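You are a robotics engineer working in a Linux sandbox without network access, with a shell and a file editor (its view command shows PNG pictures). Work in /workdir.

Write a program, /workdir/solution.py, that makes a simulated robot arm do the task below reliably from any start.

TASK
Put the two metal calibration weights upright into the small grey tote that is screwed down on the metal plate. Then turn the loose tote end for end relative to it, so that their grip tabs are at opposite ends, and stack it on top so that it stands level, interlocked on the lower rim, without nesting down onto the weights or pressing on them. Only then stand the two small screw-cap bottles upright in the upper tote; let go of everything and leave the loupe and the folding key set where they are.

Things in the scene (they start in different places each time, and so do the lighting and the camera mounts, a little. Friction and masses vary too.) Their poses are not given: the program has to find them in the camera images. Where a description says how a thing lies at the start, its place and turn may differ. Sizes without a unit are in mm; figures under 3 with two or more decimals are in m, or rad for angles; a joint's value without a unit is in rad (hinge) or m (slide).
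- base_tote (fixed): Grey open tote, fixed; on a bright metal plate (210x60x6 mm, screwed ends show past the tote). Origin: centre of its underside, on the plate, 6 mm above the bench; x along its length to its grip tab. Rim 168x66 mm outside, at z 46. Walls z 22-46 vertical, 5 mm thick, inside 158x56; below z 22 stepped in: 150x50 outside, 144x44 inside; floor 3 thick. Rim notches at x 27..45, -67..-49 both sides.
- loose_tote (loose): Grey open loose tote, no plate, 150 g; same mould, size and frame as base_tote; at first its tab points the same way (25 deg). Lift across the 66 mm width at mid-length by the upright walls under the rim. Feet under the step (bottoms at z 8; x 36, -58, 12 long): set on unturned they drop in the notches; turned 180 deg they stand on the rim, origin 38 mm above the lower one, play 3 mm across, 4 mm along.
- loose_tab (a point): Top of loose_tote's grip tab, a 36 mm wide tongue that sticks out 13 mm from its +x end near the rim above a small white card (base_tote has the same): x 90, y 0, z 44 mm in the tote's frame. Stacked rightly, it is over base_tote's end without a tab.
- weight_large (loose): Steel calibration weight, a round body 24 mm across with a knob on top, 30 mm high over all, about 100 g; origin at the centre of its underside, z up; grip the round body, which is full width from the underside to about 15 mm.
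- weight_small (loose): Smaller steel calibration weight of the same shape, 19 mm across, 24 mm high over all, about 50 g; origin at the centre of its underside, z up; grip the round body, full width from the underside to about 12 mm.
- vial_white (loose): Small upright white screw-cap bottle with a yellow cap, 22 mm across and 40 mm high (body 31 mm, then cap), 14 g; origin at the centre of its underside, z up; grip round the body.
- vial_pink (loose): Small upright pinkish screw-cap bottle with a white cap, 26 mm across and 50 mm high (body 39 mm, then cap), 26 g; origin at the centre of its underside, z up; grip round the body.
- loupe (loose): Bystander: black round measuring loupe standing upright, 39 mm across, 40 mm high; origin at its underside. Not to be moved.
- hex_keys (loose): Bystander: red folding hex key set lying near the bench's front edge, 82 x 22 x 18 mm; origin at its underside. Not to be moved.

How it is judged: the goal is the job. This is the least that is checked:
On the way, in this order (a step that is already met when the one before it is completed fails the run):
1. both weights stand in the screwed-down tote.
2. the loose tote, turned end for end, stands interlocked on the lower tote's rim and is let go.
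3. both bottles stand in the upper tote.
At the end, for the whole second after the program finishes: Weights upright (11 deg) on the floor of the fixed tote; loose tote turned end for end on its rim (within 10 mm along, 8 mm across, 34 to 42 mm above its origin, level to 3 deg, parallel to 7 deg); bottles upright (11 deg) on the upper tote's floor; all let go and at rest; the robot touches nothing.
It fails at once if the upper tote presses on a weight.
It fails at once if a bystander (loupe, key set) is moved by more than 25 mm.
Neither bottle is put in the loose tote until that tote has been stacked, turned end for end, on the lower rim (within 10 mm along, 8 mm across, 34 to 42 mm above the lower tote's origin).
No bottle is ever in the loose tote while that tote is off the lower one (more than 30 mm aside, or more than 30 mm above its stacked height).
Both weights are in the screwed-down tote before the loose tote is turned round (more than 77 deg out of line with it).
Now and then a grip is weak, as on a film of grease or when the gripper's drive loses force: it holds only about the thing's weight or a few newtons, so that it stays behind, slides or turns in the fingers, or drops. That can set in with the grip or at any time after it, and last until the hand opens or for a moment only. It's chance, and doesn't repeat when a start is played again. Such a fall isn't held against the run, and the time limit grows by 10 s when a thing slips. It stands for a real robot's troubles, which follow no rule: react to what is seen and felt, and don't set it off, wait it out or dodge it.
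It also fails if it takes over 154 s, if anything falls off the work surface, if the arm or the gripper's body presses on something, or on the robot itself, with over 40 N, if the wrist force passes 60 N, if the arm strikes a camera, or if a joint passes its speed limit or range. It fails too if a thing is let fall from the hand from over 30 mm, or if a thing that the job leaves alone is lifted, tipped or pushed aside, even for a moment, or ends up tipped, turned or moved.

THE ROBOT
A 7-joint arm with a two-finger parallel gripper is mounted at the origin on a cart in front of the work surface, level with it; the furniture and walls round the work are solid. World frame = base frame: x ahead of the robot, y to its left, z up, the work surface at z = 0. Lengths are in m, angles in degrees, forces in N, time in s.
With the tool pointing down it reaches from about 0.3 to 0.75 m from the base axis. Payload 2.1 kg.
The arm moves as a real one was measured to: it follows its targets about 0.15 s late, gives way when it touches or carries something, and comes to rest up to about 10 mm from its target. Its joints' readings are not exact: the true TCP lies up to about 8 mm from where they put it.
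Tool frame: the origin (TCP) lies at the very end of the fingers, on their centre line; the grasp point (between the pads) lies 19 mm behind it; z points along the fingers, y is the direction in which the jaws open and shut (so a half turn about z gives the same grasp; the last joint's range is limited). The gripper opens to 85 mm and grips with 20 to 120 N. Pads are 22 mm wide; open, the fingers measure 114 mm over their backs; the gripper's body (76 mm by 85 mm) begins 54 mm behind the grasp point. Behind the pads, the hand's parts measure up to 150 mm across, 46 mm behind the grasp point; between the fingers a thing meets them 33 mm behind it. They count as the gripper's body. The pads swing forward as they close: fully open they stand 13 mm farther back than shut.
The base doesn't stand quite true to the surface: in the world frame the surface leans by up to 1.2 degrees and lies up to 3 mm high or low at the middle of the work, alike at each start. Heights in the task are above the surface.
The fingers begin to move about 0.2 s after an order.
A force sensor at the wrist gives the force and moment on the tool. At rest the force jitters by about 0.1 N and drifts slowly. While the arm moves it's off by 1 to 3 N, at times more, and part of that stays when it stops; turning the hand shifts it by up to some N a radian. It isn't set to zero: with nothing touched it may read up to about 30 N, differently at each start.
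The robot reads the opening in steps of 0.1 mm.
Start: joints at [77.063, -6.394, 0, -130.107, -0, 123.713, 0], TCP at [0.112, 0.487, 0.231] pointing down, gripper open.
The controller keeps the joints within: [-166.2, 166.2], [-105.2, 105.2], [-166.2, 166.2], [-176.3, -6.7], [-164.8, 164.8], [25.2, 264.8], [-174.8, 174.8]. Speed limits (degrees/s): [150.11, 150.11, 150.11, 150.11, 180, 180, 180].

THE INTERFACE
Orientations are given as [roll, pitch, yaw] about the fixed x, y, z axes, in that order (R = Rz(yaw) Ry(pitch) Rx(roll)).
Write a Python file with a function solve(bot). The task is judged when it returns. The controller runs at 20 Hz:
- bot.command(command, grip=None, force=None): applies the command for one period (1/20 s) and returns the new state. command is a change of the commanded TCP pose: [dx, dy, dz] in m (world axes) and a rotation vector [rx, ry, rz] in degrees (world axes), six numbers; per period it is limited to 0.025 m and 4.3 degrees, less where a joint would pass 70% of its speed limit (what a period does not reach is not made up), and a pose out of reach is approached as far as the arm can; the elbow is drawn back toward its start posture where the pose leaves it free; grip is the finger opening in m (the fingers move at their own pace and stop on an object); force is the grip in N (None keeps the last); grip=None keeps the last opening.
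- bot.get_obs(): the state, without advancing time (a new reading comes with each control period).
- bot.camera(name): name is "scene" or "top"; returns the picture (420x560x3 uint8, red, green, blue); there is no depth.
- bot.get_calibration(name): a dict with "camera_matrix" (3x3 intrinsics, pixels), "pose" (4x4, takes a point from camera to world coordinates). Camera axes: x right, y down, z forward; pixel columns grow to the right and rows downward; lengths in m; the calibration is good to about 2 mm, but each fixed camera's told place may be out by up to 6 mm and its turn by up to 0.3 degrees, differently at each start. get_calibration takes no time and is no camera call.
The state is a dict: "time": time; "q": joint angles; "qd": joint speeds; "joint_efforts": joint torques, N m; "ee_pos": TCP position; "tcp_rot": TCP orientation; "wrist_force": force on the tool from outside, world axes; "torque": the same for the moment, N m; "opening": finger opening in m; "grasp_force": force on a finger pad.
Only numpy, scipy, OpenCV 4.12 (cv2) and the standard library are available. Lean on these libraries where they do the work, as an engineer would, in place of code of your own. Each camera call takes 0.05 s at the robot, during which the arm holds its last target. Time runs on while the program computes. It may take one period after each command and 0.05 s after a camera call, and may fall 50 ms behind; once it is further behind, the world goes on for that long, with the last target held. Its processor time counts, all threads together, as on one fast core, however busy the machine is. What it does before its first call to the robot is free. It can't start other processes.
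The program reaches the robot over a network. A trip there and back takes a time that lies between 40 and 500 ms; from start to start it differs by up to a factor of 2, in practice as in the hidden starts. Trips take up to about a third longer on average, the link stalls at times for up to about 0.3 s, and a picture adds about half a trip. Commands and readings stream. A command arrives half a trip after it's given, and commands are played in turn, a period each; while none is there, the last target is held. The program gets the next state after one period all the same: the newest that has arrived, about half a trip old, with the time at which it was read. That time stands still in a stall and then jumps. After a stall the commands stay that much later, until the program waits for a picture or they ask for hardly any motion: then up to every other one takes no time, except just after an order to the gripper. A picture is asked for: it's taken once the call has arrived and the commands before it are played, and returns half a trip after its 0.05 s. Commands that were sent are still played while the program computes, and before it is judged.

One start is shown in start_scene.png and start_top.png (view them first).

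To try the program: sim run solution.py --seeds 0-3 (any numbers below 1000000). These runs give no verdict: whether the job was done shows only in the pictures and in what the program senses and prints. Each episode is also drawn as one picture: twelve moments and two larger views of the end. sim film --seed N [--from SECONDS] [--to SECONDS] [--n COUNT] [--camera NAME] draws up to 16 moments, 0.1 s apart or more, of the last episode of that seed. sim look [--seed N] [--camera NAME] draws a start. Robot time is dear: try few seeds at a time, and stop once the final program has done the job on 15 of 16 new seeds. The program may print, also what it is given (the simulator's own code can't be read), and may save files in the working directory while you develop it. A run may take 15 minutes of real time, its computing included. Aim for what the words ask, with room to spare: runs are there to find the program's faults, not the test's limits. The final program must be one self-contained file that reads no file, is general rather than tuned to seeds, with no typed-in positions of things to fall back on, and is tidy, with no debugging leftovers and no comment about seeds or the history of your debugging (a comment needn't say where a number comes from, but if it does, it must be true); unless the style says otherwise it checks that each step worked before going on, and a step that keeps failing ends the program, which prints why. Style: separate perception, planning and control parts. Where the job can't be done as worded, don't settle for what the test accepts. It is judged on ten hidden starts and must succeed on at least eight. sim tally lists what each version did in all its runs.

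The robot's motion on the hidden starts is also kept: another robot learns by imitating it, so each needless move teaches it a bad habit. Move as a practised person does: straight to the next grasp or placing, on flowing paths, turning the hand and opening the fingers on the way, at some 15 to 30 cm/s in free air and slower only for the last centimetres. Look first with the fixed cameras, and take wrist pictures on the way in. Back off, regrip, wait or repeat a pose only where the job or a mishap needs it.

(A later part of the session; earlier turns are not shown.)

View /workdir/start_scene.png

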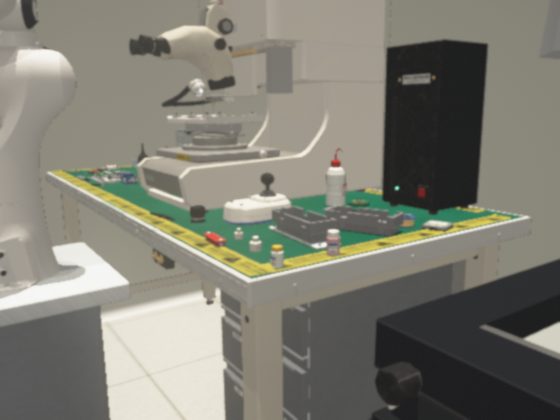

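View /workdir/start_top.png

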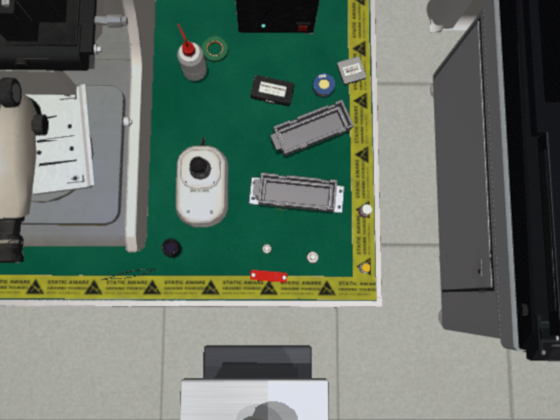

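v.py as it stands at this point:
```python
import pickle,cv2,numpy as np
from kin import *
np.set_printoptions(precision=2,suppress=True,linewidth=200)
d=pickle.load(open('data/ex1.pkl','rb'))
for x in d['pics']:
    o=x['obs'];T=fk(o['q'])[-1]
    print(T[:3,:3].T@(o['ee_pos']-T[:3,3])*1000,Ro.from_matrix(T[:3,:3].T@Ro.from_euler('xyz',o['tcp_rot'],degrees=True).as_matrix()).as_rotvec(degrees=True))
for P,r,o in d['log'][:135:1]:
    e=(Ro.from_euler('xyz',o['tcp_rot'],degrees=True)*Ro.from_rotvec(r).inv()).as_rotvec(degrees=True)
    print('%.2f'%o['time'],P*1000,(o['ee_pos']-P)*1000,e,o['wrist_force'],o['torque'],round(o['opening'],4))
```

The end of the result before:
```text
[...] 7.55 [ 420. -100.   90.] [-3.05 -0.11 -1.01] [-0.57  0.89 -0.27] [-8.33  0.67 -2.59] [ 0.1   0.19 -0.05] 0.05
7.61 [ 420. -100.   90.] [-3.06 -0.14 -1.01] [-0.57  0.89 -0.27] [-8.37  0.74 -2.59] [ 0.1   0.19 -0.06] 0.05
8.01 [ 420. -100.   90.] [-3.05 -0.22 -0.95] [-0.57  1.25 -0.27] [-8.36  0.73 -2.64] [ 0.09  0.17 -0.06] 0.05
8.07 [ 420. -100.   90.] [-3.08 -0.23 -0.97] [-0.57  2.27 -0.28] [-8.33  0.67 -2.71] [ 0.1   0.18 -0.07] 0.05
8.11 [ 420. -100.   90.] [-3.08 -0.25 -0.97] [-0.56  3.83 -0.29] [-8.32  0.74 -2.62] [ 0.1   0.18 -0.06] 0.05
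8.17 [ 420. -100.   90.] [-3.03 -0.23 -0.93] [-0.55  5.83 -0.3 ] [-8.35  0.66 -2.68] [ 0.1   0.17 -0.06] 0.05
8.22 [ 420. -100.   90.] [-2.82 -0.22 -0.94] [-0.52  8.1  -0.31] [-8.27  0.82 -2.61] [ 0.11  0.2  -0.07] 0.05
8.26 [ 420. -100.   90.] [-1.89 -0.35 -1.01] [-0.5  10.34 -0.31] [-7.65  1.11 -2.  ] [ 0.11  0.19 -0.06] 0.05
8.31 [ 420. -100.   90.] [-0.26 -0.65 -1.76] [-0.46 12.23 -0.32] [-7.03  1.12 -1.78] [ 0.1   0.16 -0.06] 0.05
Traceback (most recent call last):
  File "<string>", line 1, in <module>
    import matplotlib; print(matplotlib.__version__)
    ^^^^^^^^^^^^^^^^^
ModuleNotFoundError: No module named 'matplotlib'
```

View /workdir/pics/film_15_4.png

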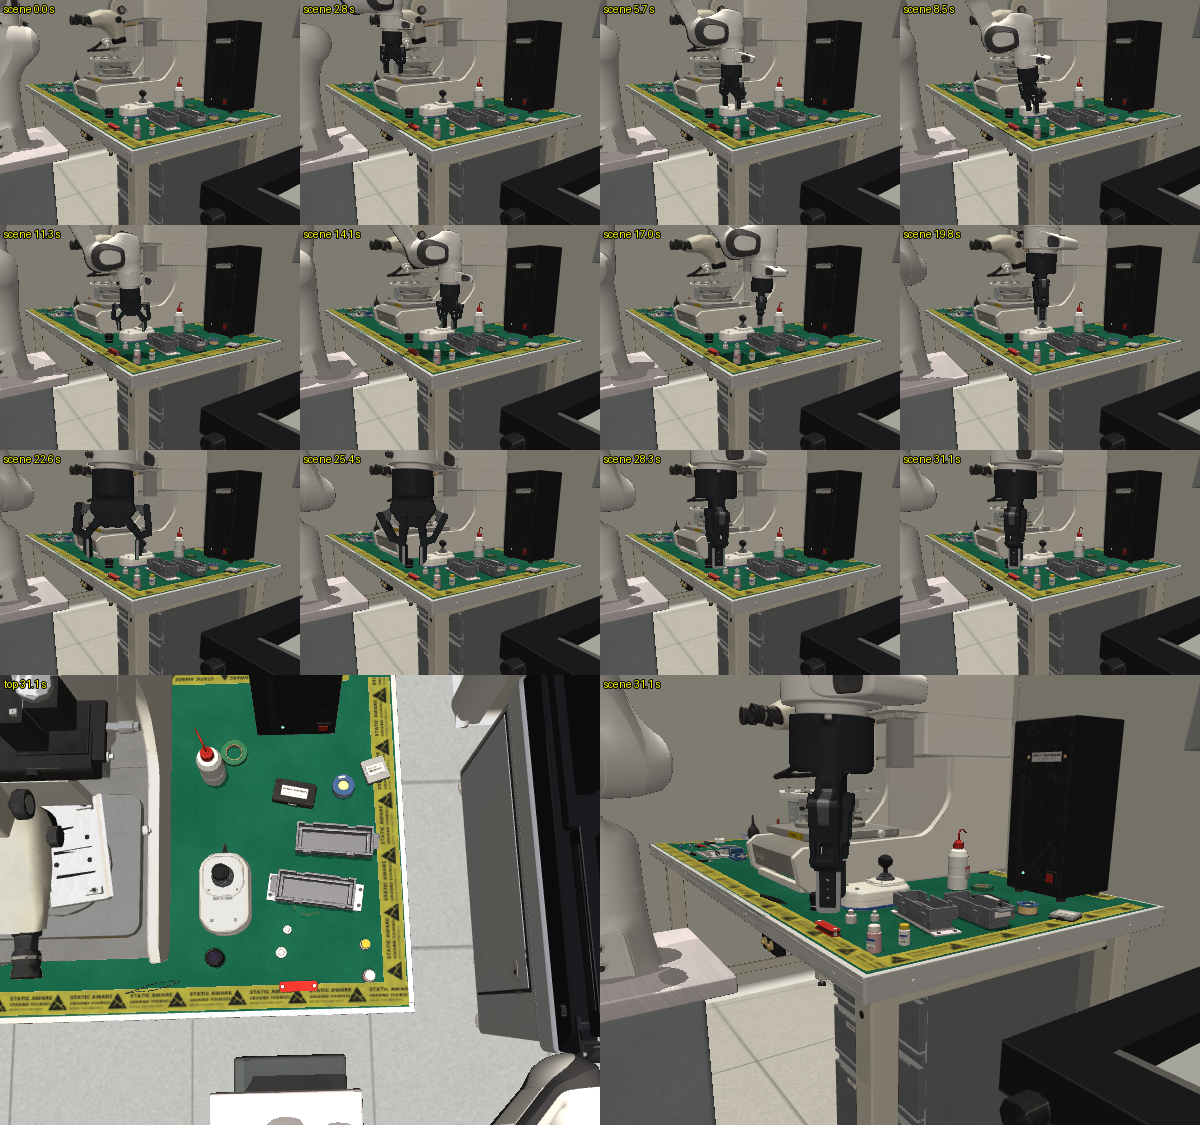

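```bash
cd /workdir; cat > v.py <<'E'
import pickle,cv2,numpy as np
def z(i,c,r0,c0,h=100,w=130,f=7): 
    d=pickle.load(open(f'data/{i}.pkl','rb'));return cv2.resize(d[c][r0:r0+h,c0:c0+w,::-1],None,fx=f,fy=f,interpolation=cv2.INTER_NEAREST)
cv2.imwrite('t.png',np.vstack([np.hstack([z(2,'top',115,260),z(11,'top',185,240)]),np.hstack([z(4,'top',160,235),z(0,'top',165,245)])]))
E
python3 v.py
```

View /workdir/t.png

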